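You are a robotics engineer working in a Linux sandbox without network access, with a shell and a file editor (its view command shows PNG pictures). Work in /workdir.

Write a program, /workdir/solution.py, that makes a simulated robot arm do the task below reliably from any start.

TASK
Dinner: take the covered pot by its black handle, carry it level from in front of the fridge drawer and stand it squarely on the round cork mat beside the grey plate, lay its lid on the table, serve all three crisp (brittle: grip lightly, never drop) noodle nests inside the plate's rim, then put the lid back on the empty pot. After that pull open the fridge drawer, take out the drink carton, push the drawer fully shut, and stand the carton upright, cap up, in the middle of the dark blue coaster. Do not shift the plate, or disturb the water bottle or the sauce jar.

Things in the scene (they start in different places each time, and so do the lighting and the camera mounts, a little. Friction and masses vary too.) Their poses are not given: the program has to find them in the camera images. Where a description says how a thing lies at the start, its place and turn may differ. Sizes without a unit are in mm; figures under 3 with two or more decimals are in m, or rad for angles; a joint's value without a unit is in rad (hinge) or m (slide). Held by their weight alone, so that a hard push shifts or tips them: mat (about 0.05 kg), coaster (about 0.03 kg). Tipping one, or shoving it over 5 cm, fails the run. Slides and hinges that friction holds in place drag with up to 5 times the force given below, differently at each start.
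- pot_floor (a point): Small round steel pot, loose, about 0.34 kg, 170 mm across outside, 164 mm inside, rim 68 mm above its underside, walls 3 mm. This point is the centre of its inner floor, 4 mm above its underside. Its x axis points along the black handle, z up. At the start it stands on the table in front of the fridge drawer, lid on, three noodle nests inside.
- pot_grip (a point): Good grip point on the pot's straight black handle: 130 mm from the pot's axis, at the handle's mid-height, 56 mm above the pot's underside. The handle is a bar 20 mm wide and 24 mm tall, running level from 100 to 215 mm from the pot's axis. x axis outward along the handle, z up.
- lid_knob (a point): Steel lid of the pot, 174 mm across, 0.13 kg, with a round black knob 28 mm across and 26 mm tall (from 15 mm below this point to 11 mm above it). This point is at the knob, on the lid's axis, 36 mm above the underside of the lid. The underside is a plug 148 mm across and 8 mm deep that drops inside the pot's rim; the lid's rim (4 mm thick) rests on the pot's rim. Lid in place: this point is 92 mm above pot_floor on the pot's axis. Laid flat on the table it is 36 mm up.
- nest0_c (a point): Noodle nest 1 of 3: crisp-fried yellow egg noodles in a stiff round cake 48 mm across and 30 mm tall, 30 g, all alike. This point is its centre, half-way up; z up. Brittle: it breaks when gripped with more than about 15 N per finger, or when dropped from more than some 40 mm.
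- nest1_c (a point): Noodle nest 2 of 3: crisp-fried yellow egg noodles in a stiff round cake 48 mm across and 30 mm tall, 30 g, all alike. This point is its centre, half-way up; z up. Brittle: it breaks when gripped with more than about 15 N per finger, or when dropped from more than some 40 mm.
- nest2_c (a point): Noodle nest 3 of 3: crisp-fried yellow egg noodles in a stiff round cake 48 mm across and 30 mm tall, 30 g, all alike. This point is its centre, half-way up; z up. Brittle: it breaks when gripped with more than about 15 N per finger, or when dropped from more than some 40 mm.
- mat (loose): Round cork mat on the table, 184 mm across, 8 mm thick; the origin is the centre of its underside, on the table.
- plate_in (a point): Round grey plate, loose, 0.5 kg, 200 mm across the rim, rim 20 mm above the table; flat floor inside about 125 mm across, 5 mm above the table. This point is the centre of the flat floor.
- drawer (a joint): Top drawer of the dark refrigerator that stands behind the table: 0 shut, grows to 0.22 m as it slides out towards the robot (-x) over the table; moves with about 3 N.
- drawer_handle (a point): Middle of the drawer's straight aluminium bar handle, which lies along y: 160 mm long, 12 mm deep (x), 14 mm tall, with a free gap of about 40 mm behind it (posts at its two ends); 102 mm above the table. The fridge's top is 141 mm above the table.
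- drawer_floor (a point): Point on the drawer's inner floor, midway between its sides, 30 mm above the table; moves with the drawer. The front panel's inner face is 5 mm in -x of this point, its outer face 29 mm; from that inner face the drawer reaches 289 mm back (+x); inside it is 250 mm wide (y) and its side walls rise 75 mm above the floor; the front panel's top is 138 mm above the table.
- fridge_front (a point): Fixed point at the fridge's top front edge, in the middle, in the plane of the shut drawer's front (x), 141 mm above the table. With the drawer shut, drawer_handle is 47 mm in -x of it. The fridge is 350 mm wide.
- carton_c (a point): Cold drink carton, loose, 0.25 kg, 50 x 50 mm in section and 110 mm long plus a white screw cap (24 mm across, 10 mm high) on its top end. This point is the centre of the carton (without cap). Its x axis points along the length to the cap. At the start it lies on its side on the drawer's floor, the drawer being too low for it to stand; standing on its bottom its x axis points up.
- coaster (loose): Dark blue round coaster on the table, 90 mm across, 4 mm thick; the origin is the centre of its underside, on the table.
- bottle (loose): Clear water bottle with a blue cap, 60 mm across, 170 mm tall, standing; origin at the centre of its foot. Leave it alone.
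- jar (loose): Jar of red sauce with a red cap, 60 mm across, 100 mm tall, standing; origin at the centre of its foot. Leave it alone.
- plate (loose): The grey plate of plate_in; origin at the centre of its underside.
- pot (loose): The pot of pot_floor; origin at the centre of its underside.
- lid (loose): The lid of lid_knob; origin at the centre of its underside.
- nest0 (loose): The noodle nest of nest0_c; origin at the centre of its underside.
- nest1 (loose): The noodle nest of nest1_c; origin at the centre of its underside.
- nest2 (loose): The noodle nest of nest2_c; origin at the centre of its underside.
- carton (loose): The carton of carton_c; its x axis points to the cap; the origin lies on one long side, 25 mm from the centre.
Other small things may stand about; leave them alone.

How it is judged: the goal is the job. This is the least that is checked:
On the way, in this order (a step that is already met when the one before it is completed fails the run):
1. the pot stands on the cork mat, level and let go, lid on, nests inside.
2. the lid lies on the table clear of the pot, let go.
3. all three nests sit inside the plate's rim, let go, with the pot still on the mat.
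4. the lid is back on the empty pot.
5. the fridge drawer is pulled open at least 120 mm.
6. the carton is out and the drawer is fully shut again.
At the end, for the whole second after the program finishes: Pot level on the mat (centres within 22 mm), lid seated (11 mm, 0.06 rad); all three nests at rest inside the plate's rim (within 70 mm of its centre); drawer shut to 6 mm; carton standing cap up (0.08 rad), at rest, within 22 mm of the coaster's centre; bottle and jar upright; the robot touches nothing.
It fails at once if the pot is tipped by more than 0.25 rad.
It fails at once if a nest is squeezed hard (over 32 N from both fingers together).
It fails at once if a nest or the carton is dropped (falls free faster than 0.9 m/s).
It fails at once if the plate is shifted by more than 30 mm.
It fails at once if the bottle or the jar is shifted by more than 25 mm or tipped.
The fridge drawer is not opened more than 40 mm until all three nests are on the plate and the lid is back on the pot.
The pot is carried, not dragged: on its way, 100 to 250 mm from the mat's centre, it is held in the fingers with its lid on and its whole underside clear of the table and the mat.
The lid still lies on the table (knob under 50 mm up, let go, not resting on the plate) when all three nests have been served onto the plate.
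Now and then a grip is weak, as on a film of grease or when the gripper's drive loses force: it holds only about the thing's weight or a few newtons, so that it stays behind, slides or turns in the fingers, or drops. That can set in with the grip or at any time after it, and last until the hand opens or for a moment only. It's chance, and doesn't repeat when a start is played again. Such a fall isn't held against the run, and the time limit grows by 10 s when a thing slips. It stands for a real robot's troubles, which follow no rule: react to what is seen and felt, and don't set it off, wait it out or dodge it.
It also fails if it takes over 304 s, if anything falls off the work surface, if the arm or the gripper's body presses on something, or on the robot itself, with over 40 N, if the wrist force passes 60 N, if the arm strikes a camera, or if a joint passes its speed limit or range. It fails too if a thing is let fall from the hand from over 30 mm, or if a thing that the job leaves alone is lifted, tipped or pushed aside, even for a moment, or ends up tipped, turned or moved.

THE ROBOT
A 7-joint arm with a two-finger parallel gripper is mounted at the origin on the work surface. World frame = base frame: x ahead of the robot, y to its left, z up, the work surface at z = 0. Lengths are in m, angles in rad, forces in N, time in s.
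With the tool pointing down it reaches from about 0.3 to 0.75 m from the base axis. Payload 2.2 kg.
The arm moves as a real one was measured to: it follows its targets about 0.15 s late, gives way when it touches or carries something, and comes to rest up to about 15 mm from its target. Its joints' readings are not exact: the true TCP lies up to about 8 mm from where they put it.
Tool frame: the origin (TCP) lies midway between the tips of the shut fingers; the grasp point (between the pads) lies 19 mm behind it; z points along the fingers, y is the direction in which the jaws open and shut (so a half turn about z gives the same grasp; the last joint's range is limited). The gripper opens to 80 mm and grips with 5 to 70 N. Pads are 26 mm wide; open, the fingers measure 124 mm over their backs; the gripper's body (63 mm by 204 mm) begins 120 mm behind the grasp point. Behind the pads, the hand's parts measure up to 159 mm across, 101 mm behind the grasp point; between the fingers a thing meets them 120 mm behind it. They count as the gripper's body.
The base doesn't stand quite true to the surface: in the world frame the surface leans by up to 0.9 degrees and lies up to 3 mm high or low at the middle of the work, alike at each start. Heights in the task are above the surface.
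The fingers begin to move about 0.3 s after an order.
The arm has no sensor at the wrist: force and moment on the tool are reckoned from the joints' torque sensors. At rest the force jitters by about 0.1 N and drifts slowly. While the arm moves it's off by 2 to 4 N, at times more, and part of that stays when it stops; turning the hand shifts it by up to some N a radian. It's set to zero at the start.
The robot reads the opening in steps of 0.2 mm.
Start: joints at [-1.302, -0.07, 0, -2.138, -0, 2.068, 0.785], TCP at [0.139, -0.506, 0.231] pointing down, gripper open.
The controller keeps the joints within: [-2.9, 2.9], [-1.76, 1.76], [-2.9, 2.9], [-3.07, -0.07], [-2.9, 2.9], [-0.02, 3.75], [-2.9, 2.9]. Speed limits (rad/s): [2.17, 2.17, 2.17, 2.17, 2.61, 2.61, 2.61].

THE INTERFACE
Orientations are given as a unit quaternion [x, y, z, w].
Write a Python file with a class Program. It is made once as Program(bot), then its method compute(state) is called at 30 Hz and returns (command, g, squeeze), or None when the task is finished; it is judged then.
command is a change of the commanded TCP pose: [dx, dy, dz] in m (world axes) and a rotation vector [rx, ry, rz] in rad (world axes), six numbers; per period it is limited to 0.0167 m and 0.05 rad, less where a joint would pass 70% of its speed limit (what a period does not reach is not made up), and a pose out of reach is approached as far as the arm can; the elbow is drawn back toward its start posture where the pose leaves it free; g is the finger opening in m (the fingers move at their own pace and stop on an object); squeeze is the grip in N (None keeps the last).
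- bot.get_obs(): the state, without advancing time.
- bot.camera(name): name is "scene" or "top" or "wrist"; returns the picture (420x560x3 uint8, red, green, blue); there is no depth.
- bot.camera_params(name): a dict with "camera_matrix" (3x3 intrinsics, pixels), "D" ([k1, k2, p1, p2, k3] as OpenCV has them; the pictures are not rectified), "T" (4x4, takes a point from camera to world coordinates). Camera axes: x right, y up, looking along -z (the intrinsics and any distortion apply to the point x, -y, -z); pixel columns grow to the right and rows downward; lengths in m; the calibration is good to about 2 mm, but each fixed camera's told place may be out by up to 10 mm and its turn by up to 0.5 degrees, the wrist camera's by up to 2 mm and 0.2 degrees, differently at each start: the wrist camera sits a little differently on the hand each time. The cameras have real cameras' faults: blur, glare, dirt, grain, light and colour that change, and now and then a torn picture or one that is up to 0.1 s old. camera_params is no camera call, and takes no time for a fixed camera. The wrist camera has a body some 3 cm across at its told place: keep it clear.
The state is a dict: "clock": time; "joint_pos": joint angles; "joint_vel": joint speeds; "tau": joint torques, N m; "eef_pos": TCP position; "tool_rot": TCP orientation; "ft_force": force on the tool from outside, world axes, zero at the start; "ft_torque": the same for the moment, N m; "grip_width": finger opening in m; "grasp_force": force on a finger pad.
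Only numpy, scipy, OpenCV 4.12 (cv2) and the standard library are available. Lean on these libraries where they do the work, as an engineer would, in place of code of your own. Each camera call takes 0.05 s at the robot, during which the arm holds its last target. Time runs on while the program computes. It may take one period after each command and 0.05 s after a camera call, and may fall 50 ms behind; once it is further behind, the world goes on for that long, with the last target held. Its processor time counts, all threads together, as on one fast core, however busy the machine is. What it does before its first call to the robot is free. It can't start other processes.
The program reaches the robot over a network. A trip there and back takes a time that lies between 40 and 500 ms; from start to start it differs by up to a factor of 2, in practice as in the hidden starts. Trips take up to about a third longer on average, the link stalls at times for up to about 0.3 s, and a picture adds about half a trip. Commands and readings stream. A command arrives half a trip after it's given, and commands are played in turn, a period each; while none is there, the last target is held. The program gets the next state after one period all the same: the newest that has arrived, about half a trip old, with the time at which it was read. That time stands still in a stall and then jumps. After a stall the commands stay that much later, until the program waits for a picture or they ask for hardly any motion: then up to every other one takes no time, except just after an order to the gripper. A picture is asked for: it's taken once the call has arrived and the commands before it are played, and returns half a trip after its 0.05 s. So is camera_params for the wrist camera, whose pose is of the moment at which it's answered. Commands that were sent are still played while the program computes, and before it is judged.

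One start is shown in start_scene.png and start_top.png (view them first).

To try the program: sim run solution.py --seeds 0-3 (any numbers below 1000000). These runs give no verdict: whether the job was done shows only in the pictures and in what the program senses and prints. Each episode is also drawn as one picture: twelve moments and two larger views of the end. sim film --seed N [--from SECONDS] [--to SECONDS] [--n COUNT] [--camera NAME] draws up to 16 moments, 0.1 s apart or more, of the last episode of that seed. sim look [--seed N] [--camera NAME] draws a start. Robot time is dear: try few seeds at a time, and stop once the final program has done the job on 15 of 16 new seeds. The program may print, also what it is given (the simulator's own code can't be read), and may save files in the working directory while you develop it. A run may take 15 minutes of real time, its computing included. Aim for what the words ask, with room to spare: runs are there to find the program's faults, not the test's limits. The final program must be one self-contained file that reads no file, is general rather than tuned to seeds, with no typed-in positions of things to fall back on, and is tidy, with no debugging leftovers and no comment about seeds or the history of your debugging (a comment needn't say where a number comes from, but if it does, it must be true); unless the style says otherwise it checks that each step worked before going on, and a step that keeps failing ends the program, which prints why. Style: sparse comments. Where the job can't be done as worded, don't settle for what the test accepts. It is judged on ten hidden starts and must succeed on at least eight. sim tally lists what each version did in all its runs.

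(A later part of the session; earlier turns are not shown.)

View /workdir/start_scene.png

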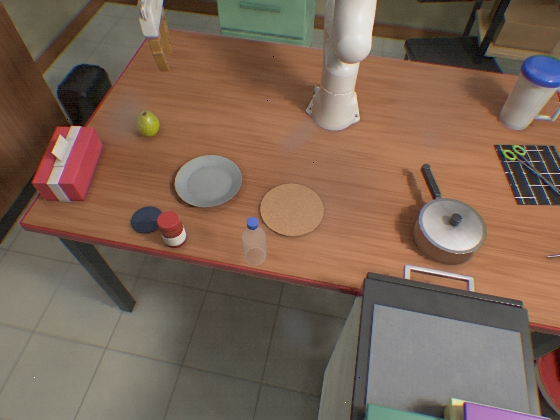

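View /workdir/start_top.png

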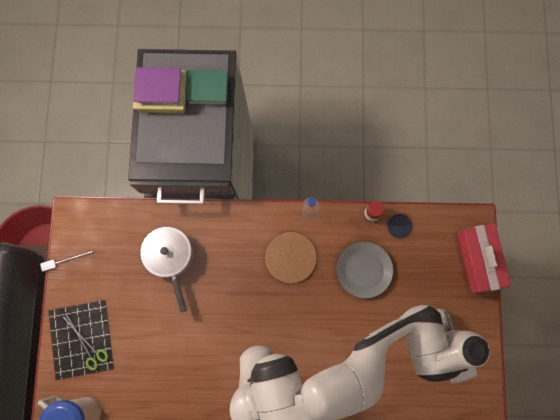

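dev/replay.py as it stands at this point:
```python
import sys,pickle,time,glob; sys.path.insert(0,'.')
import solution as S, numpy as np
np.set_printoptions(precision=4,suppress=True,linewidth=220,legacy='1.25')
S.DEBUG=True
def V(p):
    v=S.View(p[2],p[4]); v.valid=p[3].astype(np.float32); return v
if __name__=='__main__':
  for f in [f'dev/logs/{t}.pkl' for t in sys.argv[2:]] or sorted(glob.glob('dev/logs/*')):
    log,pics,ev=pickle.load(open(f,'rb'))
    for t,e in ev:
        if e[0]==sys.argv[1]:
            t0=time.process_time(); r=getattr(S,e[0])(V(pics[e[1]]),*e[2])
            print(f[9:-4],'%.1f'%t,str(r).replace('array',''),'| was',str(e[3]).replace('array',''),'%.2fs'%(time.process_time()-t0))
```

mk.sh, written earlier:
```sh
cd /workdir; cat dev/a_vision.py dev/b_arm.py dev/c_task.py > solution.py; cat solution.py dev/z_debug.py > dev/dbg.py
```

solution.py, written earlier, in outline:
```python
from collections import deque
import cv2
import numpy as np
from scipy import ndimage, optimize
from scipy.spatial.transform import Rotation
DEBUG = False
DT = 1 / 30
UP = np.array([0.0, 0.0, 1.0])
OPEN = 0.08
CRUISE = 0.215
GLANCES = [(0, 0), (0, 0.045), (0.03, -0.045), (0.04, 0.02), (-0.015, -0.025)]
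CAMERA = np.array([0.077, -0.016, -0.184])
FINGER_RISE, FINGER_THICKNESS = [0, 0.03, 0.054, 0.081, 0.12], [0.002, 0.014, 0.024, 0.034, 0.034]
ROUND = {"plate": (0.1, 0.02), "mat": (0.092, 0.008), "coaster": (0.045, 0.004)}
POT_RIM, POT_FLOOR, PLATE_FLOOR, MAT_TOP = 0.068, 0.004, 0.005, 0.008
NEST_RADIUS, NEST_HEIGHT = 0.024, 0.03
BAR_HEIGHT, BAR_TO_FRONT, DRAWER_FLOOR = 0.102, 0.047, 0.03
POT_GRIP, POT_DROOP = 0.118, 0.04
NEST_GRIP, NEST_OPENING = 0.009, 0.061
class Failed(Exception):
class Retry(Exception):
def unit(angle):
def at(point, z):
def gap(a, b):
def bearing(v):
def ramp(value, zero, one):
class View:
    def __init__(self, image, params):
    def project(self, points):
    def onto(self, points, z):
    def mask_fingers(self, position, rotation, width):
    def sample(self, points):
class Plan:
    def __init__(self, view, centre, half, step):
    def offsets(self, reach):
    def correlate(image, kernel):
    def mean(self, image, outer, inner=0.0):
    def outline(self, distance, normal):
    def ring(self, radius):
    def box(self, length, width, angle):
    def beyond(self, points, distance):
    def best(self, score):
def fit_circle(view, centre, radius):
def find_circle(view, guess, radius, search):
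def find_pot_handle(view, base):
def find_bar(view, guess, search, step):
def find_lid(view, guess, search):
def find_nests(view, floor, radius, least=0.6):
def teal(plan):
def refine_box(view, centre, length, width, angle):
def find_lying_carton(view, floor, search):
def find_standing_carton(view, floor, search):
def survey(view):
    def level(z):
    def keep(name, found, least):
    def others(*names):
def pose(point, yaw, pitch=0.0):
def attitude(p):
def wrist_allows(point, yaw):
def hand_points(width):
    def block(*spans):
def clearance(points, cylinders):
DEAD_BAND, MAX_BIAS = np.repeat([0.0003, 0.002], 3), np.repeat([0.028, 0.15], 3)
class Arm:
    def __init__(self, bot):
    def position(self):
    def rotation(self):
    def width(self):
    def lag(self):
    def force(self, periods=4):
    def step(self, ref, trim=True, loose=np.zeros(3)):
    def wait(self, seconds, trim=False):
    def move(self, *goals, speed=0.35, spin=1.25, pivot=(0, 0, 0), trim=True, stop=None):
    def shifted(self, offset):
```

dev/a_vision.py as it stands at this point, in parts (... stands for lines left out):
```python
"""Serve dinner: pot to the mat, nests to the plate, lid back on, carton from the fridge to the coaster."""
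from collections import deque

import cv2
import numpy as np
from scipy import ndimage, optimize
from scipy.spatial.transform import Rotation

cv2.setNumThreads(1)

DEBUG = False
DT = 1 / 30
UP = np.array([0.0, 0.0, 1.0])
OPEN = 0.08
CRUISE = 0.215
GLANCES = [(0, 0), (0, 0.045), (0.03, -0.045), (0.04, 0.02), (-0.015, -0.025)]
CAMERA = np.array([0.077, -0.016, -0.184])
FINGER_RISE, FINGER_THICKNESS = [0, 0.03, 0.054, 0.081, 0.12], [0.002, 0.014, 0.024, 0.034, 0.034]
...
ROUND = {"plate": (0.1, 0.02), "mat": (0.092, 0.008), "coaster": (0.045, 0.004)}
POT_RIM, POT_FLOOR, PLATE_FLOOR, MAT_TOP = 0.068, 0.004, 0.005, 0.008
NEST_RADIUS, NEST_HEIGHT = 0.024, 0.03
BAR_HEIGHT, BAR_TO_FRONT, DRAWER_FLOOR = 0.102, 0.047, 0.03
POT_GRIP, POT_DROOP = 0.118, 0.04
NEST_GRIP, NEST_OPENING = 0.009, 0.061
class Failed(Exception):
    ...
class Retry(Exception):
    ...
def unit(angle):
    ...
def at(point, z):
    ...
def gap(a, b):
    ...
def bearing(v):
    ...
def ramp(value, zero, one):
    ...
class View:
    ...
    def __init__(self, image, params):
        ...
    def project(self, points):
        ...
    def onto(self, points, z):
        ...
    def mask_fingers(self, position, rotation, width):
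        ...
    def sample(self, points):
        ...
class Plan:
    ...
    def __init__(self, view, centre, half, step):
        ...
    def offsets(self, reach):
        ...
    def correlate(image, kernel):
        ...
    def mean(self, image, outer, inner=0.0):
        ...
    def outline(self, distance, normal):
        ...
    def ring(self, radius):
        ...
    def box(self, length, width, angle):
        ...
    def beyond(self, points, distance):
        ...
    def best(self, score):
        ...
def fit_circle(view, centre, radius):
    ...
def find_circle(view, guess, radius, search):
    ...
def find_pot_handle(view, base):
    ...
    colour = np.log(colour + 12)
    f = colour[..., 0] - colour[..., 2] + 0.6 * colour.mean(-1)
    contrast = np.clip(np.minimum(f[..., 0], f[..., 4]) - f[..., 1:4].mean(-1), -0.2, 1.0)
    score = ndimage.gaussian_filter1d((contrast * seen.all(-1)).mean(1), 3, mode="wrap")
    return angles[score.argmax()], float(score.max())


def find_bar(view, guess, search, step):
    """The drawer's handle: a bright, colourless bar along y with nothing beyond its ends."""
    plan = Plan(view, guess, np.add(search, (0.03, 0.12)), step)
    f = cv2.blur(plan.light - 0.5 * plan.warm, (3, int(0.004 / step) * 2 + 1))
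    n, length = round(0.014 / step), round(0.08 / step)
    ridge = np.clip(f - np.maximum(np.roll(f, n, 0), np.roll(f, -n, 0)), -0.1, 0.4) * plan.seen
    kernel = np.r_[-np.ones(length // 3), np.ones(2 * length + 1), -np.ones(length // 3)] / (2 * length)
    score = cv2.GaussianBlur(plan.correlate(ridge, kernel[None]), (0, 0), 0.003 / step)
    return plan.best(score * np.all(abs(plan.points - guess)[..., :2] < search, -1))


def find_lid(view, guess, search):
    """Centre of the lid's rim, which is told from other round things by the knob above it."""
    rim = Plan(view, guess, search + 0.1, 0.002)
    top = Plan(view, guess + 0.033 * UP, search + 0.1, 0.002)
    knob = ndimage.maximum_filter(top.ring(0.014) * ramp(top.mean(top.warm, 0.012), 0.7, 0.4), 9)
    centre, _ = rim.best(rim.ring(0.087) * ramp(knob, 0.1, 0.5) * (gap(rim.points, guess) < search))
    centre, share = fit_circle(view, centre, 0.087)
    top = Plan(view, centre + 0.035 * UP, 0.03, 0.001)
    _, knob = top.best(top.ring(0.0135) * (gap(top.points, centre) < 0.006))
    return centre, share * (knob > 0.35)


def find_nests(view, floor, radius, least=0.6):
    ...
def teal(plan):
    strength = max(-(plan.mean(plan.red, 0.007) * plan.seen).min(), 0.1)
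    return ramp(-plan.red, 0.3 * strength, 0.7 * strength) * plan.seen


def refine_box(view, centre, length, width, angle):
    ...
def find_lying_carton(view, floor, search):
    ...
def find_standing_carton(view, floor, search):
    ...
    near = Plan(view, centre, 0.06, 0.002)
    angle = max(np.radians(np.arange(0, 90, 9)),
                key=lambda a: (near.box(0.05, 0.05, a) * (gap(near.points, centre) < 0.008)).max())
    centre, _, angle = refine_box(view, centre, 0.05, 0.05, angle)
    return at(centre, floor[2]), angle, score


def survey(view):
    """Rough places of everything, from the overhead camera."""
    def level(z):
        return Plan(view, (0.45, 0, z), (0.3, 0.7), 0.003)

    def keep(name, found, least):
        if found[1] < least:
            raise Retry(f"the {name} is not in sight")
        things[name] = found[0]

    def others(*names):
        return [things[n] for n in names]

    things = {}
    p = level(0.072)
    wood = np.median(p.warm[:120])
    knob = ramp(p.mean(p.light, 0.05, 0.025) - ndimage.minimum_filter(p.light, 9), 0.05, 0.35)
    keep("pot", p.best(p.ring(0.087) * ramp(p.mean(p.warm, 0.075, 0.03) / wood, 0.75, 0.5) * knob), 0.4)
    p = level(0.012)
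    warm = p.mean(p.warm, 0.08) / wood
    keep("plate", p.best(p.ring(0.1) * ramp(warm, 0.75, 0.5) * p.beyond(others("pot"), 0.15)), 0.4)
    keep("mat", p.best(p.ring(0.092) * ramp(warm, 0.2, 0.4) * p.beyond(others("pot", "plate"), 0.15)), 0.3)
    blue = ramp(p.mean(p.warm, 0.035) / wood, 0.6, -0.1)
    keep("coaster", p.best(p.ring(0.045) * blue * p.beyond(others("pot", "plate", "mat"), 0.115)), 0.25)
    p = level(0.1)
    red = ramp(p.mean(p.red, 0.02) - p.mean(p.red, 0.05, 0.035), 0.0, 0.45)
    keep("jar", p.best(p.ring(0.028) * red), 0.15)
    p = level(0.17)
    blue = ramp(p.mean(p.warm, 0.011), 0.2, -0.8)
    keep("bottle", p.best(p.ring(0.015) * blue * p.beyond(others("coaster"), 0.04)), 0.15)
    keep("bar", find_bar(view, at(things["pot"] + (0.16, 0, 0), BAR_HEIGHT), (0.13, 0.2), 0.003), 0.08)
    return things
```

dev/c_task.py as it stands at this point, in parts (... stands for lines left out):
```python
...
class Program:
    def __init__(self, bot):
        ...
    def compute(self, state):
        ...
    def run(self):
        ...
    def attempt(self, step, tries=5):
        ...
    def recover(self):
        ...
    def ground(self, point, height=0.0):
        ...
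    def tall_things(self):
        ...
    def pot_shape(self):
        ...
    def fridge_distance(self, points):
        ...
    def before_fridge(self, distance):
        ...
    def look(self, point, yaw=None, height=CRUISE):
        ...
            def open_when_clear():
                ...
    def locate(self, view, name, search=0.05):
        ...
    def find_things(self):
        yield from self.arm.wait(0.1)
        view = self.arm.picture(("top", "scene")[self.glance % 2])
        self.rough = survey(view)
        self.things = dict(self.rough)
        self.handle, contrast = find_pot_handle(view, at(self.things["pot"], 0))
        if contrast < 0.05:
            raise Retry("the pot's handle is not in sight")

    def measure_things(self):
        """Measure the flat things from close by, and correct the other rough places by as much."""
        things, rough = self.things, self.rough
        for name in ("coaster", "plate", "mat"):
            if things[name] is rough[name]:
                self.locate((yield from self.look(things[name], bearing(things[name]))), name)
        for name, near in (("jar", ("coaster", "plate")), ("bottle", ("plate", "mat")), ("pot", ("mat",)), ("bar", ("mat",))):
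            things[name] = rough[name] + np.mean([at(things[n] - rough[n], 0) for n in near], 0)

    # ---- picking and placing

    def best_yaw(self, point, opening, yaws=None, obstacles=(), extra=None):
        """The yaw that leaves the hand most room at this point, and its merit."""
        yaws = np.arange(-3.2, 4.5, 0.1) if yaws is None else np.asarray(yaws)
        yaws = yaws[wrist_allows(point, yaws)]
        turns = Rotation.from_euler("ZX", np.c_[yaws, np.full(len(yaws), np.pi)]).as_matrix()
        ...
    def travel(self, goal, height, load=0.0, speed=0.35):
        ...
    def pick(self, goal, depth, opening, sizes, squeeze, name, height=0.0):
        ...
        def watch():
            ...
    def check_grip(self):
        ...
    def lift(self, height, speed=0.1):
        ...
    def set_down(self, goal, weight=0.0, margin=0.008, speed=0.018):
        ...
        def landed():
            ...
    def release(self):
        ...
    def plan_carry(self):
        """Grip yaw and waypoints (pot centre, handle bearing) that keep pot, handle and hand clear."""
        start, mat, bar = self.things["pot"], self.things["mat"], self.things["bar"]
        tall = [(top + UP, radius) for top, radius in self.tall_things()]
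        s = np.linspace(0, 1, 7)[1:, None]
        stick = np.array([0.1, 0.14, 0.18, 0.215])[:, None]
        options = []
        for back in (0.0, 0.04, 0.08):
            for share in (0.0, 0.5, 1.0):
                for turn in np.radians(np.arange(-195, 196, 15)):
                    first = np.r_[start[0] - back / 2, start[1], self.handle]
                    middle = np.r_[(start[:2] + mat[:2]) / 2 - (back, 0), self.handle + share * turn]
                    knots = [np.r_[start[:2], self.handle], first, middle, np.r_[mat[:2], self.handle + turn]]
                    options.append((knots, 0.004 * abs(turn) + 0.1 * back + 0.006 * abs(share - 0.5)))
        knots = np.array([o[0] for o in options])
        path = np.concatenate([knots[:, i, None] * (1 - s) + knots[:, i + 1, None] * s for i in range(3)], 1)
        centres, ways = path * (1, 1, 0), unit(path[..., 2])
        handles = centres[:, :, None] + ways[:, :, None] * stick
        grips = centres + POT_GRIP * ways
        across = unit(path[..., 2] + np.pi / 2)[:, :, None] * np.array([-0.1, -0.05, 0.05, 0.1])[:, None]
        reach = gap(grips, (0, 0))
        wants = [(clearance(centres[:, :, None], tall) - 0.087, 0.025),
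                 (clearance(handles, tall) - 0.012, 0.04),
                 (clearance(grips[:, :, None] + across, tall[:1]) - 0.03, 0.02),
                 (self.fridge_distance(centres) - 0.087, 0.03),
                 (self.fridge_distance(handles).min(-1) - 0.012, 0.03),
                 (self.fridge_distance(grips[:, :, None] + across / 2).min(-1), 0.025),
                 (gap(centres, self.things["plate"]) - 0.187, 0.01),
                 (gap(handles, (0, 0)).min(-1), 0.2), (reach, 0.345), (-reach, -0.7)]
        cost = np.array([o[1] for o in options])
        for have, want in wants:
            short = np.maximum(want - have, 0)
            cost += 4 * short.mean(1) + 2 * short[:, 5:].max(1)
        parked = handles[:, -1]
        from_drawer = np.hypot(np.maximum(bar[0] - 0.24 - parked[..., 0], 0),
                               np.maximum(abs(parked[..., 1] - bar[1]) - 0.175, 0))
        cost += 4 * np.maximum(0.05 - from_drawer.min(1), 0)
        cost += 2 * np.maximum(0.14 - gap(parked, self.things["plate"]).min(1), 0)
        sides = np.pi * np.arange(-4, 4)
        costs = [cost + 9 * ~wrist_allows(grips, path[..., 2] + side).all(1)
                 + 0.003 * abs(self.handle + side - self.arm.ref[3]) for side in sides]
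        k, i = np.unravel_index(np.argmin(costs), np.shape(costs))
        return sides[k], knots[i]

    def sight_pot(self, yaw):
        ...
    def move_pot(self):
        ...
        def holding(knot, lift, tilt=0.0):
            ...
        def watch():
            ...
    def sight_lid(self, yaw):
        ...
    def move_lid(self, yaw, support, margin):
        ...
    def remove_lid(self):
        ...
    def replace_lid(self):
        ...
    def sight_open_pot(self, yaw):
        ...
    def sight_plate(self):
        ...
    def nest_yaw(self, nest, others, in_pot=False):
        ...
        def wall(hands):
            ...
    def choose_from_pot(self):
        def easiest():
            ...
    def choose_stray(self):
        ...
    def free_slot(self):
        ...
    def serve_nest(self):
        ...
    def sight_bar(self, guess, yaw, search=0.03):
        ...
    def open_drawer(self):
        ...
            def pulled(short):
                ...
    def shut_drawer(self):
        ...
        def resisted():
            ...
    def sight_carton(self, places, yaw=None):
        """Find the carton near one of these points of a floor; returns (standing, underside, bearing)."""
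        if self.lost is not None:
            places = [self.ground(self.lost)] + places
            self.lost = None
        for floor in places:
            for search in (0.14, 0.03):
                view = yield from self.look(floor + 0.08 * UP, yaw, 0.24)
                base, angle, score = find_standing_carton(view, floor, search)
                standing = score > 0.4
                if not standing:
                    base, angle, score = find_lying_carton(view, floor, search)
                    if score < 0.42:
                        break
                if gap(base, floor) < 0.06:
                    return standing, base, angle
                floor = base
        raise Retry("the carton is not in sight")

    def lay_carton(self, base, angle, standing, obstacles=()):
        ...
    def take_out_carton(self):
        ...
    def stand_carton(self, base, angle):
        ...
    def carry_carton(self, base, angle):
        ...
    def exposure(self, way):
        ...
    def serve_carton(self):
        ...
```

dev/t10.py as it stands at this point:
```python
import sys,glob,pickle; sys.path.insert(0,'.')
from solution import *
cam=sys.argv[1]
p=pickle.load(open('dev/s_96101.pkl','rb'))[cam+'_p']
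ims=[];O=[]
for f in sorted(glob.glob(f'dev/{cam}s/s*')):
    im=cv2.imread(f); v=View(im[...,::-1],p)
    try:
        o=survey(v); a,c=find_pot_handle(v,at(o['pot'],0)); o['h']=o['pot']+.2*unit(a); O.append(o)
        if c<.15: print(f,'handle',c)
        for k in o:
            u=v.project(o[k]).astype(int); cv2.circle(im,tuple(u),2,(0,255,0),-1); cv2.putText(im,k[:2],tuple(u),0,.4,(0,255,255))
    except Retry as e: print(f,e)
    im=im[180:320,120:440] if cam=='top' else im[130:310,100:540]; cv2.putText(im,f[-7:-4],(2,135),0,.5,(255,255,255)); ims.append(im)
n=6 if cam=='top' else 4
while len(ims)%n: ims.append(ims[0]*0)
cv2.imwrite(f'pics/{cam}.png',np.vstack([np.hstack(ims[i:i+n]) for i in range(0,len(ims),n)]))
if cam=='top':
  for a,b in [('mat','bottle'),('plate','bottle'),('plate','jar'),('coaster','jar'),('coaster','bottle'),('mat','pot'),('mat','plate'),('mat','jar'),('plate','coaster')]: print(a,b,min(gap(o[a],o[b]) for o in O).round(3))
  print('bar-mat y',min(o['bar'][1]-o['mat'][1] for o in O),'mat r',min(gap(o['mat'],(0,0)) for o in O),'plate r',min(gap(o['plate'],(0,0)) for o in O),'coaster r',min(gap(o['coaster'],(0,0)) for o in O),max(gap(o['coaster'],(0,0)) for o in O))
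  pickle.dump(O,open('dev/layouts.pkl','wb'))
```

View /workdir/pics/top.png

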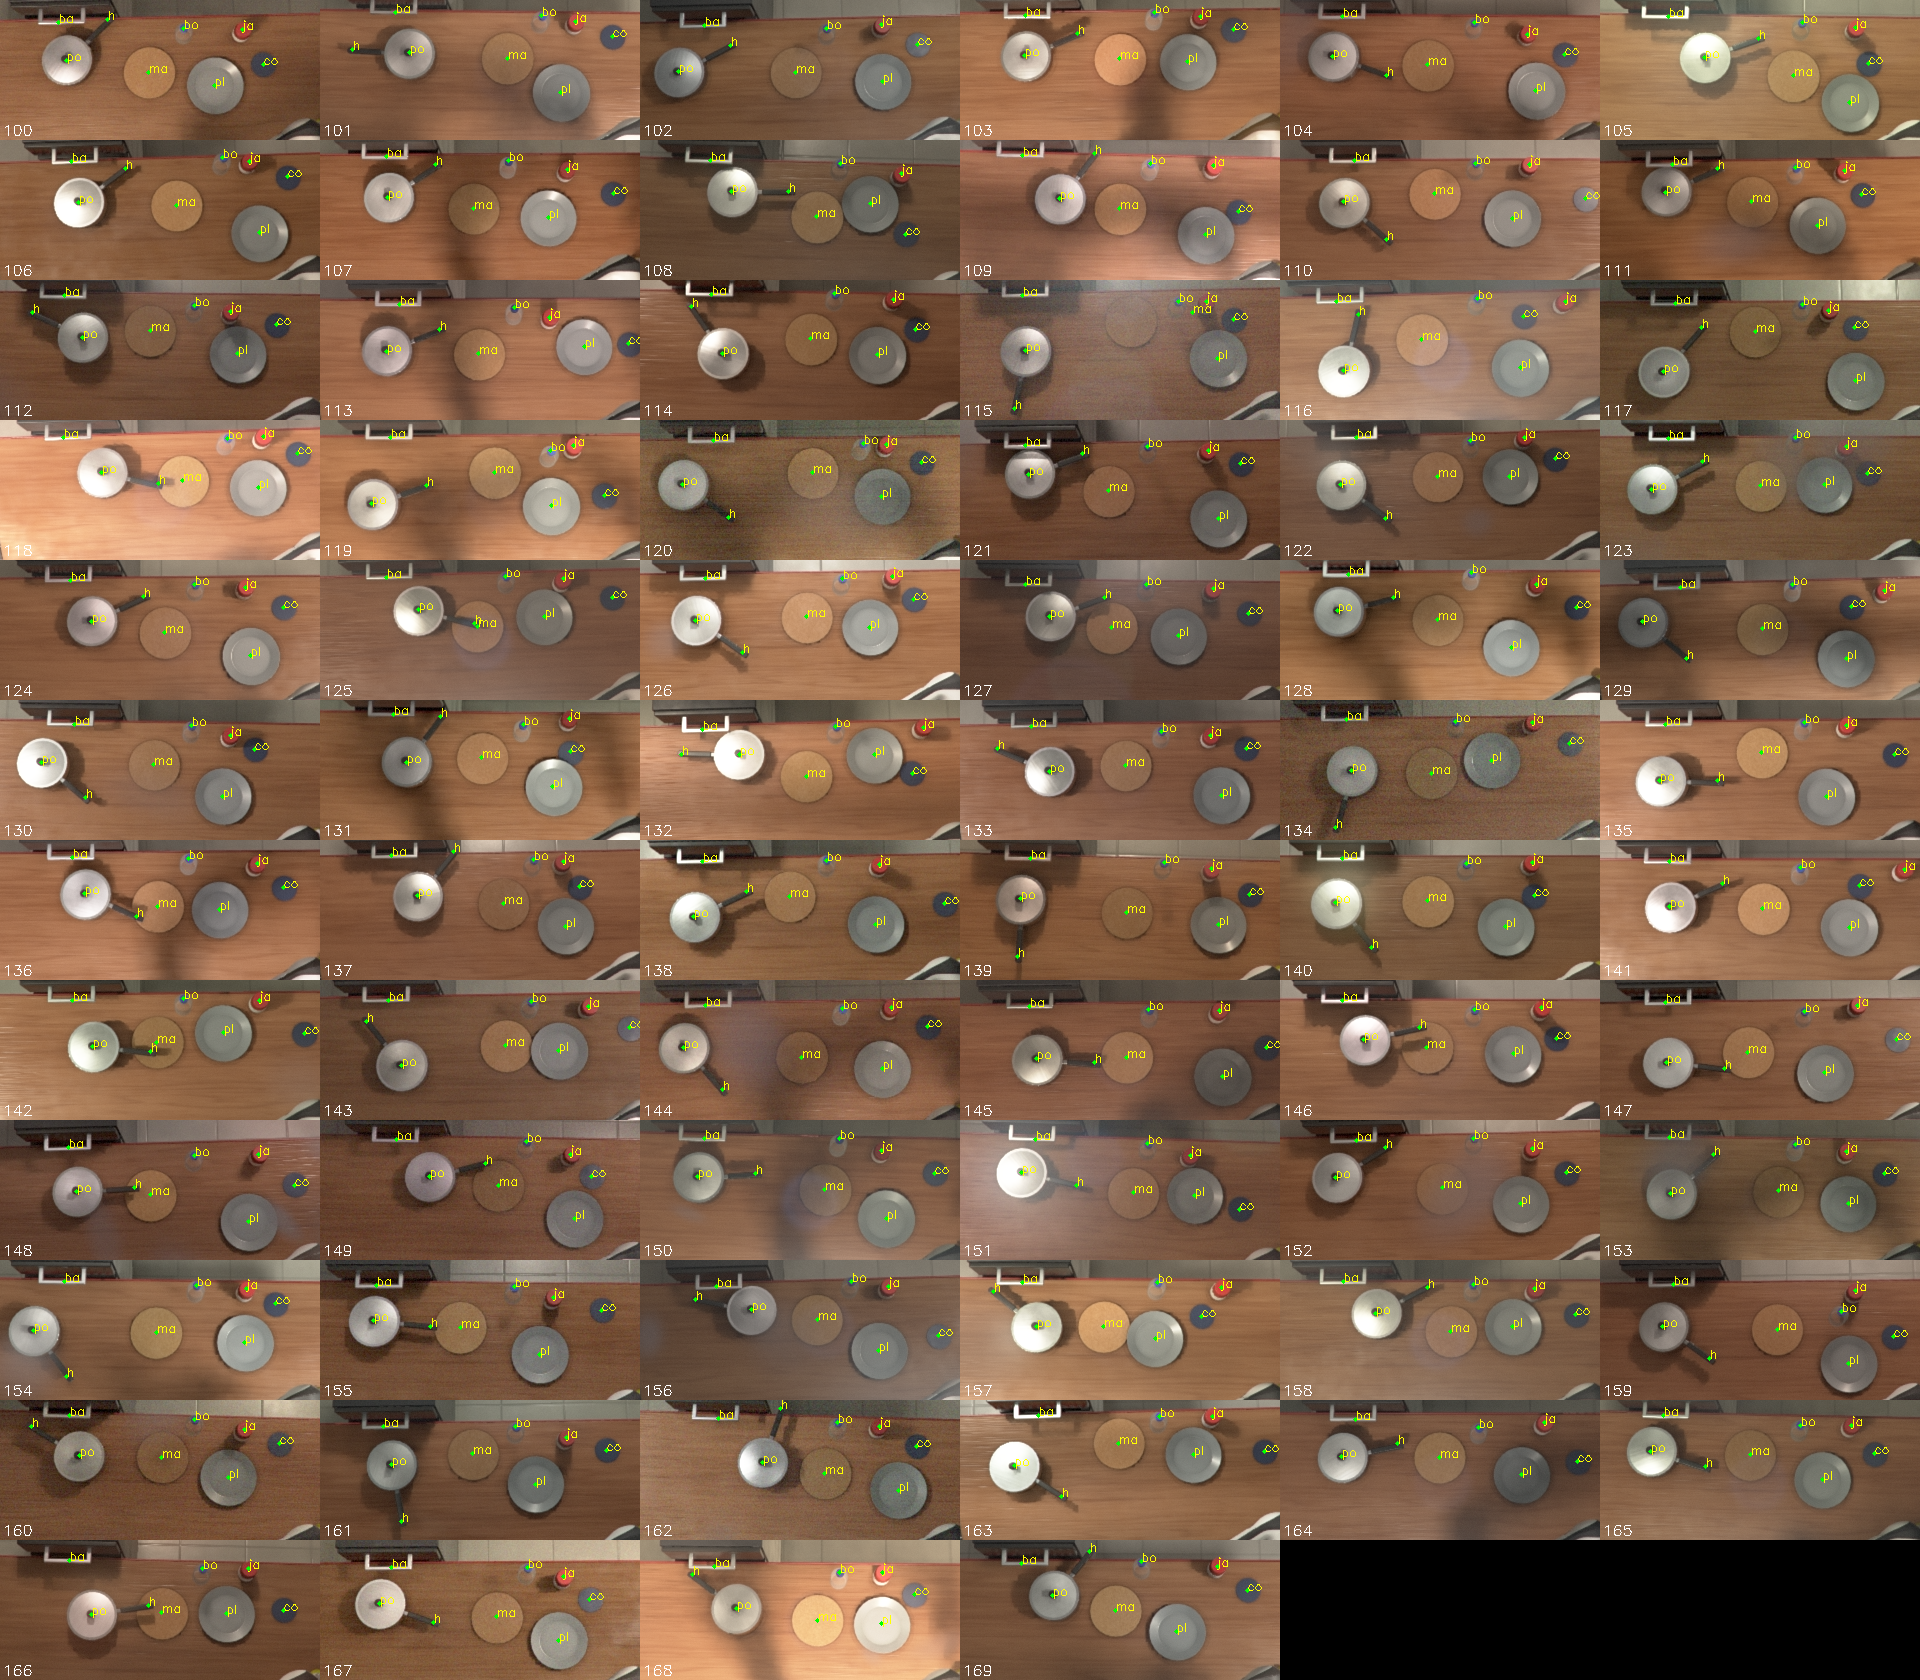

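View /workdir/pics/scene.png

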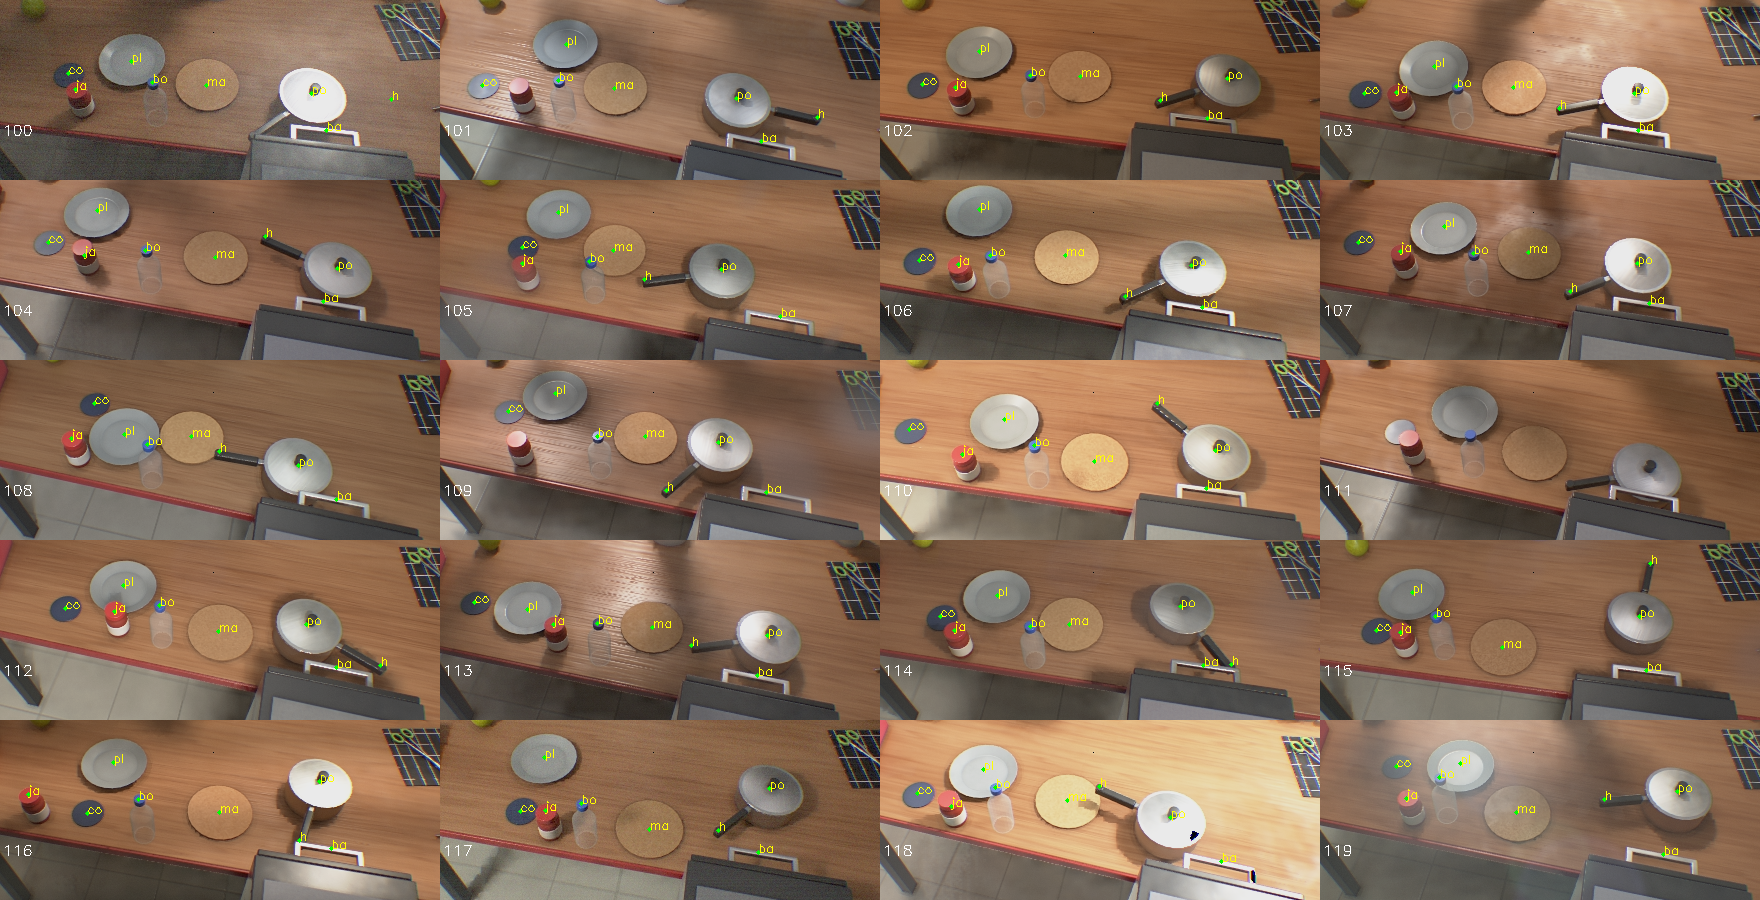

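```bash
cd /workdir; python3 - <<'E'
def sub(s,a,b,n=1):
    assert s.count(a)>=1,a
    return s.replace(a,b)
s=open('dev/a_vision.py').read()
s=sub(s,"strength = max(-(plan.mean(plan.red, 0.007) * plan.seen).min(), 0.1)","strength = np.clip(-(plan.mean(plan.red, 0.007) * plan.seen).min(), 0.1, 0.3)")
a=s.index('def find_bar'); b=s.index('def find_lid')
s=s[:a]+'''def find_bar(view, guess, search, step):
    """The drawer's handle: a bright, colourless bar along y with a post behind each end."""
    plan = Plan(view, guess, np.add(search, (0.05, 0.12)), step)
    f = cv2.GaussianBlur(plan.light - plan.warm, (0, 0), 0.002 / step)
    x, y = plan.offsets(0.11)
    bar, line = (abs(x) < step / 2) & (abs(y) < 0.08), (abs(x) < step / 2) & (abs(y) > 0.085)
    posts = (x > 0.009) & (x < 0.033) & (abs(abs(y) - 0.074) < 0.003)
    score = 0
    for axis, kernel in ((0, bar / bar.sum() - 0.4 * line / line.sum()), (1, 0.5 * posts / posts.sum())):
        n = round(0.014 / step)
        ridge = f - np.maximum(np.roll(f, n, axis), np.roll(f, -n, axis))
        score += plan.correlate(np.maximum(ridge / (abs(ridge) + 0.12), -0.1) * plan.seen, kernel)
    score = cv2.GaussianBlur(score, (0, 0), 0.003 / step)
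    return plan.best(score * np.all(abs(plan.points - guess)[..., :2] < search, -1))


'''+s[b:]
a=s.index('def survey')
s=s[:a]+'''def survey(top, scene):
    """Rough places of everything from the overhead camera, with the scene camera as a witness."""
    def level(view, z):
        return Plan(view, (0.45, 0, z), (0.3, 0.7), 0.003)

    def woody(plan, outer, inner=0.0):
        return plan.mean(plan.warm, outer, inner) / np.median(plan.warm[:120][plan.seen[:120]])

    def knob(plan):
        return ramp(plan.mean(plan.light, 0.05, 0.025) - ndimage.minimum_filter(plan.light, 9), 0.05, 0.35)

    def find(name, plans, rate, least, apart=0.0):
        score = rate(plans[0])
        for witness in plans[1:]:
            score += 0.7 * ndimage.maximum_filter(rate(witness), 21)
        things[name], score = plans[0].best(score * plans[0].beyond(things.values(), apart))
        if score < least:
            raise Retry(f"the {name} is not in sight")

    things = {}
    high, low = ([level(view, z) for view in (top, scene)] for z in (0.072, 0.012))
    find("pot", high, lambda p: p.ring(0.087) * ramp(woody(p, 0.075, 0.03), 0.75, 0.5) * knob(p), 0.5)
    find("plate", low, lambda p: p.ring(0.1) * ramp(woody(p, 0.08), 0.75, 0.5), 0.5, 0.15)
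    find("mat", low, lambda p: p.ring(0.092) * ramp(woody(p, 0.08), 0.2, 0.4), 0.45, 0.15)
    find("coaster", low, lambda p: p.ring(0.045) * ramp(woody(p, 0.035), 0.6, -0.1), 0.3, 0.115)
    find("jar", [level(top, 0.1)],
         lambda p: p.ring(0.028) * ramp(p.mean(p.red, 0.02) - p.mean(p.red, 0.05, 0.035), 0.0, 0.45), 0.15, 0.06)
    find("bottle", [level(top, 0.17)], lambda p: p.ring(0.015) * ramp(p.mean(p.warm, 0.011), 0.2, -0.8), 0.1, 0.05)
    things["bar"], score = find_bar(top, at(things["pot"] + (0.15, 0, 0), BAR_HEIGHT), (0.14, 0.2), 0.003)
    if DEBUG: print("bar", score)
    if score < 0.15:
        raise Retry("the drawer's handle is not in sight")
    return things


'''
open('dev/a_vision.py','w').write(s)
s=open('dev/c_task.py').read()
s=sub(s,'''        yield from self.arm.wait(0.1)
        view = self.arm.picture(("top", "scene")[self.glance % 2])
        self.rough = survey(view)
''','''        yield from self.arm.wait(self.glance)
        view = self.arm.picture("top")
        self.rough = survey(view, self.arm.picture("scene"))
''')
a=s.index('        for name, near in (("jar"'); b=s.index("    # ---- picking and placing")
s=s[:a]+'''        shift = np.median([at(things[name] - rough[name], 0) for name in ROUND], 0)
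        for name in rough.keys() - ROUND.keys():
            things[name] = rough[name] + shift

'''+s[b:]
s=sub(s,"standing = score > 0.4","standing = score > 0.5")
s=sub(s,"if score < 0.42:","if score < 0.46:")
s=sub(s,'''        for back in (0.0, 0.04, 0.08):
            for share in (0.0, 0.5, 1.0):
                for turn in np.radians(np.arange(-195, 196, 15)):
                    first = np.r_[start[0] - back / 2, start[1], self.handle]
                    middle = np.r_[(start[:2] + mat[:2]) / 2 - (back, 0), self.handle + share * turn]
                    knots = [np.r_[start[:2], self.handle], first, middle, np.r_[mat[:2], self.handle + turn]]
                    options.append((knots, 0.004 * abs(turn) + 0.1 * back + 0.006 * abs(share - 0.5)))
''','''        for back, bend, share, turn in product((0.0, 0.04, 0.08), (0.0, 0.05, 0.1), (0.0, 0.5, 1.0),
                                               np.radians(np.arange(-210, 211, 15))):
            knots = [(*start[:2], self.handle), (start[0] - back, start[1], self.handle),
                     (*((start[:2] + mat[:2]) / 2 - (bend, 0)), self.handle + share * turn),
                     (*mat[:2], self.handle + turn)]
            options.append((knots, 0.004 * abs(turn) + 0.08 * (back + bend) + 0.006 * abs(share - 0.5)))
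''')
s=sub(s,"        return sides[k], knots[i]","        if DEBUG: print('%.3f' % np.min(costs), 'turn %.0f' % np.degrees(knots[i][3][2] - knots[i][0][2]), *['%4.0f/%-4.0f' % (h[i].min() * 1e3, h[i][5:].min() * 1e3) for h, w in wants], '%.0f' % (from_drawer[i].min() * 1e3))\n        return sides[k], knots[i]")
open('dev/c_task.py','w').write(s)
s=open('dev/a_vision.py').read()
s=sub(s,"from collections import deque\n","from collections import deque\nfrom itertools import product\n")
open('dev/a_vision.py','w').write(s)
E
sh dev/mk.sh; python3 dev/replay.py find_bar| cut -c1-190; python3 dev/replay.py find_lying_carton | cut -c1-100
cat > dev/t10.py <<'E'
import sys,glob,pickle,time; sys.path.insert(0,'.')
import solution as S
from solution import *
d=pickle.load(open('dev/s_96101.pkl','rb')); O=pickle.load(open('dev/layouts.pkl','rb'))
for i,o in enumerate(O):
    s=100+i; top=View(cv2.imread(f'dev/tops/s{s}.png')[...,::-1],d['top_p'])
    sc=View(cv2.imread(f'dev/scenes/s{s}.png')[...,::-1],d['scene_p']) if s<120 else top
    try: t=survey(top,sc)
    except Retry as e: print(s,e); continue
    bad={k:round(gap(t[k],o[k]),3) for k in t if gap(t[k],o[k])>.01}
    if bad: print(s,bad)
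    P=object.__new__(Program); P.things=t;P.levels={};P.handle=bearing(o['h']-o['pot'])
    class A: ref=np.zeros(5)
    P.arm=A; S.DEBUG=True; t0=time.process_time(); print(s,'%4.0f'%np.degrees(P.handle),end=' '); P.plan_carry(); S.DEBUG=False
print(time.process_time()-t0)
E
echo "pot-tall handle-tall hand-bottle pot-fridge handle-fridge fingers-fridge plate base rmin rmax"; python3 dev/t10.py
```

```text
28329 0.0 (([0.592, 0.303, 0.102]), 1.1437911987304688) | was (([0.6082, 0.294 , 0.102 ]), 0.3284388780593872) 0.05s
28329 138.5 (([0.6022, 0.305 , 0.108 ]), 0.7848678231239319) | was (([0.6022, 0.313 , 0.108 ]), 0.2487342357635498) 0.09s
28329 150.3 (([0.3994, 0.307 , 0.1079]), 0.9400880932807922) | was (([0.3994, 0.312 , 0.1079]), 0.31623220443725586) 0.09s
28329 181.6 (([0.6023, 0.3058, 0.1081]), 0.9116500020027161) | was (([0.6013, 0.3138, 0.1081]), 0.3005686402320862) 0.09s
34143 0.0 (([0.601, 0.3  , 0.102]), 1.0976070165634155) | was (([0.6033, 0.3013, 0.102 ]), 0.32989761233329773) 0.04s
34143 135.2 (([0.5983, 0.2953, 0.1116]), 0.6732390522956848) | was (([0.5973, 0.2813, 0.1116]), 0.10221712291240692) 0.09s
34143 146.7 (([0.4001, 0.2963, 0.1115]), 0.7511879801750183) | was (([0.3991, 0.3053, 0.1115]), 0.20674994587898254) 0.08s
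58906 0.0 (([0.601, 0.303, 0.102]), 1.1341034173965454) | was (([0.5959, 0.2837, 0.102 ]), 0.3257693648338318) 0.03s
58906 130.7 (([0.5939, 0.2967, 0.1102]), 0.7096719145774841) | was (([0.5949, 0.2817, 0.1102]), 0.18642303347587585) 0.07s
58906 141.4 (([0.3987, 0.2977, 0.11  ]), 0.8148825764656067) | was (([0.3987, 0.3047, 0.11  ]), 0.27093279361724854) 0.07s
58906 171.8 (([0.5942, 0.2975, 0.1104]), 0.8151537179946899) | was (([0.5942, 0.2875, 0.1104]), 0.23419520258903503) 0.08s
28329 154.1 (([0.5354, 0.3142, 0.0311]), 0.2530727415391778, 0.8134024739265442) | was (([0.5354, 0.
28329 169.6 (([0.295 , 0.3104, 0.0008]), 0.8203047484373349, 0.8045883774757385) | was (([0.295 , 0.
28329 184.9 (([0.296 , 0.3108, 0.0008]), 0.8203047484373349, 0.8448520302772522) | was (([0.296 , 0.
34143 150.3 (([0.5327, 0.3159, 0.0347]), 0.07853981633974483, 0.5111172795295715) | was (([0.5321, 0
34143 153.6 (([0.0849, 0.0693, 0.0045]), 0.05235987755982989, 0.0) | was (([0.1887, 0.3537, 0.0045])
34143 156.2 (([0.5315, 0.3165, 0.0347]), 0.07853981633974483, 0.5475106239318848) | was (([0.5321, 0
34143 159.5 (([0.0837, 0.0669, 0.0045]), 0.026179938779914945, 0.0) | was (([0.1905, 0.3561, 0.0045]
34143 162.2 (([0.5327, 0.3165, 0.0347]), 0.07853981633974483, 0.5391745567321777) | was (([0.5321, 0
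34143 165.4 (([0.0837, 0.0669, 0.0045]), 0.0, 0.0) | was (([0.1905, 0.3561, 0.0045]), 1.413716694115
34143 168.0 (([0.5327, 0.3165, 0.0347]), 0.07853981633974483, 0.5341276526451111) | was (([0.5321, 0
34143 171.3 (([0.0837, 0.0669, 0.0045]), 0.0, 0.0) | was (([0.1905, 0.3561, 0.0045]), 1.413716694115
58906 145.1 (([0.5311, 0.3039, 0.0333]), 5.986479334340551, 0.8178565502166748) | was (([0.5311, 0.3
58906 159.8 (([0.2871, 0.2779, 0.0029]), 0.7766715171374766, 0.8111312985420227) | was (([0.2871, 0.
58906 175.1 (([0.2881, 0.2783, 0.0029]), 0.7766715171374766, 0.7986509799957275) | was (([0.2881, 0.
pot-tall handle-tall hand-bottle pot-fridge handle-fridge fingers-fridge plate base rmin rmax
100  -46 0.043 turn 60   61/61    111/111     9/9      51/114    30/45     20/77     52/52    512/512   522/522  -582/-540 68
101   85 0.008 turn 45   48/48    223/223   235/235    47/47    110/110    74/74     35/35    338/338   392/392  -616/-616 76
102  -64 0.010 turn -60   53/53    127/127    37/37     65/65     50/50     55/55    124/124   339/339   363/363  -565/-565 221
103  -67 0.010 turn 90   63/63    126/126    31/31     44/44     43/43     34/34     56/56    562/562   563/563  -595/-595 59
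104 -111 0.005 turn -15   88/88    153/153    55/55     38/38    148/148   120/120   207/207   343/343   381/381  -511/-511 198
105 {'bar': np.float64(0.012)}
105  -71 0.013 turn 135   45/45     85/85     26/26     58/58     83/83    106/106    32/32    450/450   458/458  -557/-557 72
106  -55 0.006 turn 30   92/92     47/47     22/22     47/47     51/51     25/25    122/122   528/528   541/541  -561/-561 215
107  -56 0.011 turn 75   68/68    122/122    20/20     51/71     34/34     30/45     80/80    533/533   546/546  -582/-582 56
108  -90 0.017 turn -45   63/63    140/152    51/51     21/82    130/186   114/167    10/10    321/321   345/345  -496/-432 266
109 {'bar': np.float64(0.012)}
109  -38 0.018 turn 60   53/53    111/111    15/15     67/67     75/75     75/75    129/129   527/527   544/544  -577/-577 84
110 -132 0.004 turn -15   48/48    142/142    70/70     32/32    184/184   173/173   104/104   307/307   385/385  -453/-453 156
111 {'pot': np.float64(0.012), 'bar': np.float64(0.012)}
111  -66 0.041 turn 75   62/62    130/130    38/38      0/61     28/44      0/41     61/61    520/520   520/520  -581/-578 71
112   62 0.011 turn 105   49/49    194/194   161/161    44/44     40/40     35/35    137/137   301/301   389/389  -647/-647 90
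113  -69 0.007 turn -45   65/65    104/104    26/26     56/56     73/73     53/53    182/182   375/375   380/380  -525/-525 191
114   33 0.017 turn 105   36/36    211/211   222/222   118/118    21/88     87/114    58/58    328/328   383/383  -602/-548 68
115 {'mat': np.float64(0.226)}
115  170 0.001 turn 0   51/51    183/183   138/138    66/66    230/230   236/236   154/154   311/311   397/397  -469/-469 156
116  -15 0.010 turn -15  110/110    77/77     28/28     97/97     17/34     70/70    177/177   517/517   529/529  -571/-571 151
117  -42 0.008 turn 45   60/60    133/133    41/41     65/65     50/50     39/39    209/209   505/505   512/512  -614/-614 86
118 {'coaster': np.float64(0.013), 'bar': np.float64(0.012)}
118 -102 0.006 turn -30   76/76    158/158    63/63     33/33    175/175   159/159    79/79    388/388   411/411  -470/-470 293
119  -73 0.010 turn 60   77/77    133/133    32/32     92/92    118/118    94/94     46/46    479/479   495/495  -608/-608 211
120 -127 0.005 turn -30   67/67    165/165    91/91     37/37    187/187   170/170    72/72    297/297   378/378  -494/-494 214
121  -69 0.019 turn -45   72/72     80/80     21/21     18/43     58/118    18/83    211/211   370/370   383/383  -551/-490 190
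122 {'bar': np.float64(0.012)}
122 -128 0.003 turn 0   32/32    116/116    39/39     53/53    195/195   182/182    71/71    331/331   396/396  -454/-454 190
123  -63 0.011 turn -75   70/70    164/164    79/79     72/72     60/60     65/65     41/41    318/318   365/365  -559/-559 194
124  -66 0.018 turn 90   61/61    113/113    16/16     50/50     60/60     79/79    125/125   509/509   523/523  -552/-552 64
125 -105 0.009 turn -15   61/61    138/144    36/36     27/60    164/192   156/188    55/55    376/376   392/392  -470/-438 210
126 {'bar': np.float64(0.012)}
126 -124 0.004 turn -15   43/43    145/145    74/74     47/47    182/182   163/163    39/39    322/322   387/387  -479/-479 248
127  -72 0.023 turn -135   59/59     95/104   124/124    24/51    101/127    80/101    53/53    268/268   345/345  -522/-490 52
128  -78 0.014 turn -75   61/61    180/180    90/90     36/51     82/115    48/82     92/92    287/287   363/363  -569/-539 184
129 {'bar': np.float64(0.012)}
129 -131 0.018 turn -15   49/49    173/173   101/101    33/34    167/182   152/173   127/127   279/279   342/342  -494/-469 171
130 {'bar': np.float64(0.015)}
130 -129 0.008 turn -75   56/56    224/224   222/222    36/36    173/173   157/157    83/83    274/274   348/348  -501/-501 57
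131  -37 0.008 turn 45   50/50    117/117    27/27     78/86     34/34     40/58     84/84    532/532   541/541  -588/-588 105
132   88 0.029 turn -60   64/64    122/122    24/24      8/73     31/31     37/104    66/66    443/443   451/451  -576/-523 68
133   65 0.023 turn 90   38/38    205/205   204/204    61/61     68/68     57/57    168/168   261/261   339/339  -589/-589 82
134  166 0.009 turn 75   62/62    160/160    72/72     80/80    252/252   264/264    33/33    266/266   360/360  -462/-462 207
135  -91 0.010 turn -75   47/47    167/167   112/112    58/58    175/175   137/137    90/90    285/285   368/368  -452/-452 168
136 -115 0.009 turn -30   60/60    183/183    89/89     36/61    160/192   154/183    33/33    288/288   349/349  -456/-425 181
137  -40 0.008 turn 75   45/45    126/126    47/47     44/44     30/30     29/29     49/49    532/532   546/546  -588/-588 73
138  -66 0.011 turn -75   49/49    145/145    58/58     71/71    112/112    91/91    134/134   325/325   387/387  -525/-525 193
139 {'bar': np.float64(0.012)}
139  178 0.007 turn 60   81/81    163/163    70/70     44/44    219/219   237/237   141/141   298/298   368/368  -497/-497 247
140 -141 0.002 turn 0   55/55    151/151    78/78     53/53    207/207   203/203   103/103   293/293   370/370  -464/-464 183
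141  -67 0.010 turn 90   57/57    130/130    41/41     62/62     56/56     52/52    124/124   526/526   526/526  -558/-558 68
142  -96 0.006 turn -30   39/39    140/140    43/43     64/64    172/172   159/159    52/52    365/365   394/394  -442/-442 198
143 {'bar': np.float64(0.012)}
143   38 0.021 turn 0   36/36    115/115    37/37    131/131    38/38     95/95      3/3     462/462   479/479  -581/-581 103
144 -137 0.013 turn 150   85/85    108/108    23/23     47/47     85/85     95/95    102/102   370/370   451/451  -525/-525 96
145  -95 0.007 turn -30   43/43    151/151    54/54     85/85    173/173   145/145   157/157   329/329   349/349  -425/-425 238
146  -79 0.008 turn -45   80/80     97/97     29/29     41/41    119/119    99/99    120/120   343/343   376/376  -509/-509 185
147  -98 0.009 turn 60  111/111    44/44     44/44     97/97    179/179   143/143    94/94    373/373   424/424  -514/-514 157
148  -88 0.007 turn -30   74/74    128/128    26/26     53/53    131/131   104/104   173/173   344/344   361/361  -462/-462 193
149  -78 0.011 turn -75   41/41     86/86     48/48     36/36    144/144   108/108   107/107   297/297   357/357  -500/-500 222
150  -88 0.018 turn -150   39/39    200/200   189/189    35/35    107/107    69/69     52/52    317/317   367/367  -535/-535 79
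151 {'bar': np.float64(0.015)}
151 -104 0.010 turn -30   37/37    156/156    57/57     27/57    126/159    94/127    33/33    326/326   358/358  -510/-480 243
152 {'bar': np.float64(0.012)}
152  -58 0.019 turn -75   67/67    128/128    59/59     39/54     20/45     21/55     96/96    327/327   364/364  -589/-559 199
153  -48 0.013 turn 90   32/32    101/101    20/20     98/98     53/53     69/69     64/64    484/484   501/501  -542/-542 60
154 -143 0.005 turn 15   80/80    166/166    81/81     72/72    225/225   220/220   128/128   275/275   344/344  -501/-501 222
155  -97 0.009 turn 15  105/105    42/42     39/39     30/41    117/142    83/114   110/110   427/427   453/453  -510/-482 198
156   78 0.029 turn 75   38/38    209/209   212/212     2/58     32/97     12/78     59/59    276/276   359/359  -580/-523 86
157 {'bar': np.float64(0.012)}
157   50 0.037 turn 105  111/111   275/275   260/260    72/80     22/81     46/108     1/1     290/290   353/353  -630/-579 62
158  -64 0.015 turn 105   40/40     99/99     31/31     24/57     53/53     67/69     35/35    500/500   509/509  -573/-573 54
159 -126 0.009 turn 75   99/99     64/64     20/20     47/47    167/167   154/154    92/92    356/356   424/424  -525/-525 263
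160 {'bar': np.float64(0.012)}
160   58 0.009 turn 90   36/36    208/208   214/214    44/44     33/33     26/26     60/60    313/313   379/379  -662/-662 76
161 -170 0.004 turn 0   48/48    168/168   114/114    36/36    209/209   232/232    63/63    271/271   368/368  -435/-410 141
162 {'bar': np.float64(0.012)}
162  -19 0.031 turn -120   40/40     43/43     68/68     92/154    44/84     75/121    79/79    336/336   361/361  -557/-491 268
163 -124 0.004 turn -15   39/39    115/115    34/34     34/34    187/187   178/178    84/84    343/343   418/418  -466/-466 168
164  -78 0.010 turn -60   39/39    121/121    27/27     35/35     81/81     49/49    112/112   342/342   393/393  -550/-550 187
165 -106 0.010 turn -45   74/74    164/164    81/81     30/33    133/166   102/136    84/84    300/300   380/380  -529/-500 159
166  -82 0.012 turn 105   74/74    104/104    45/45     92/92     56/56    108/108    44/44    439/439   444/444  -536/-536 62
167 {'bar': np.float64(0.012)}
167 -111 0.055 turn -120   63/63    236/236   243/243    36/59    146/179   117/151    46/46    289/289   329/329  -469/-441 72
168 {'bar': np.float64(0.012)}
168   51 0.028 turn -15   44/44    107/107    18/18     63/129     3/33     37/96     39/39    457/457   473/473  -583/-528 60
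169  -40 0.027 turn -180   54/54     62/62     98/98     24/57     31/54     41/51     43/43    261/261   350/350  -583/-551 51
0.09696019699998715
```

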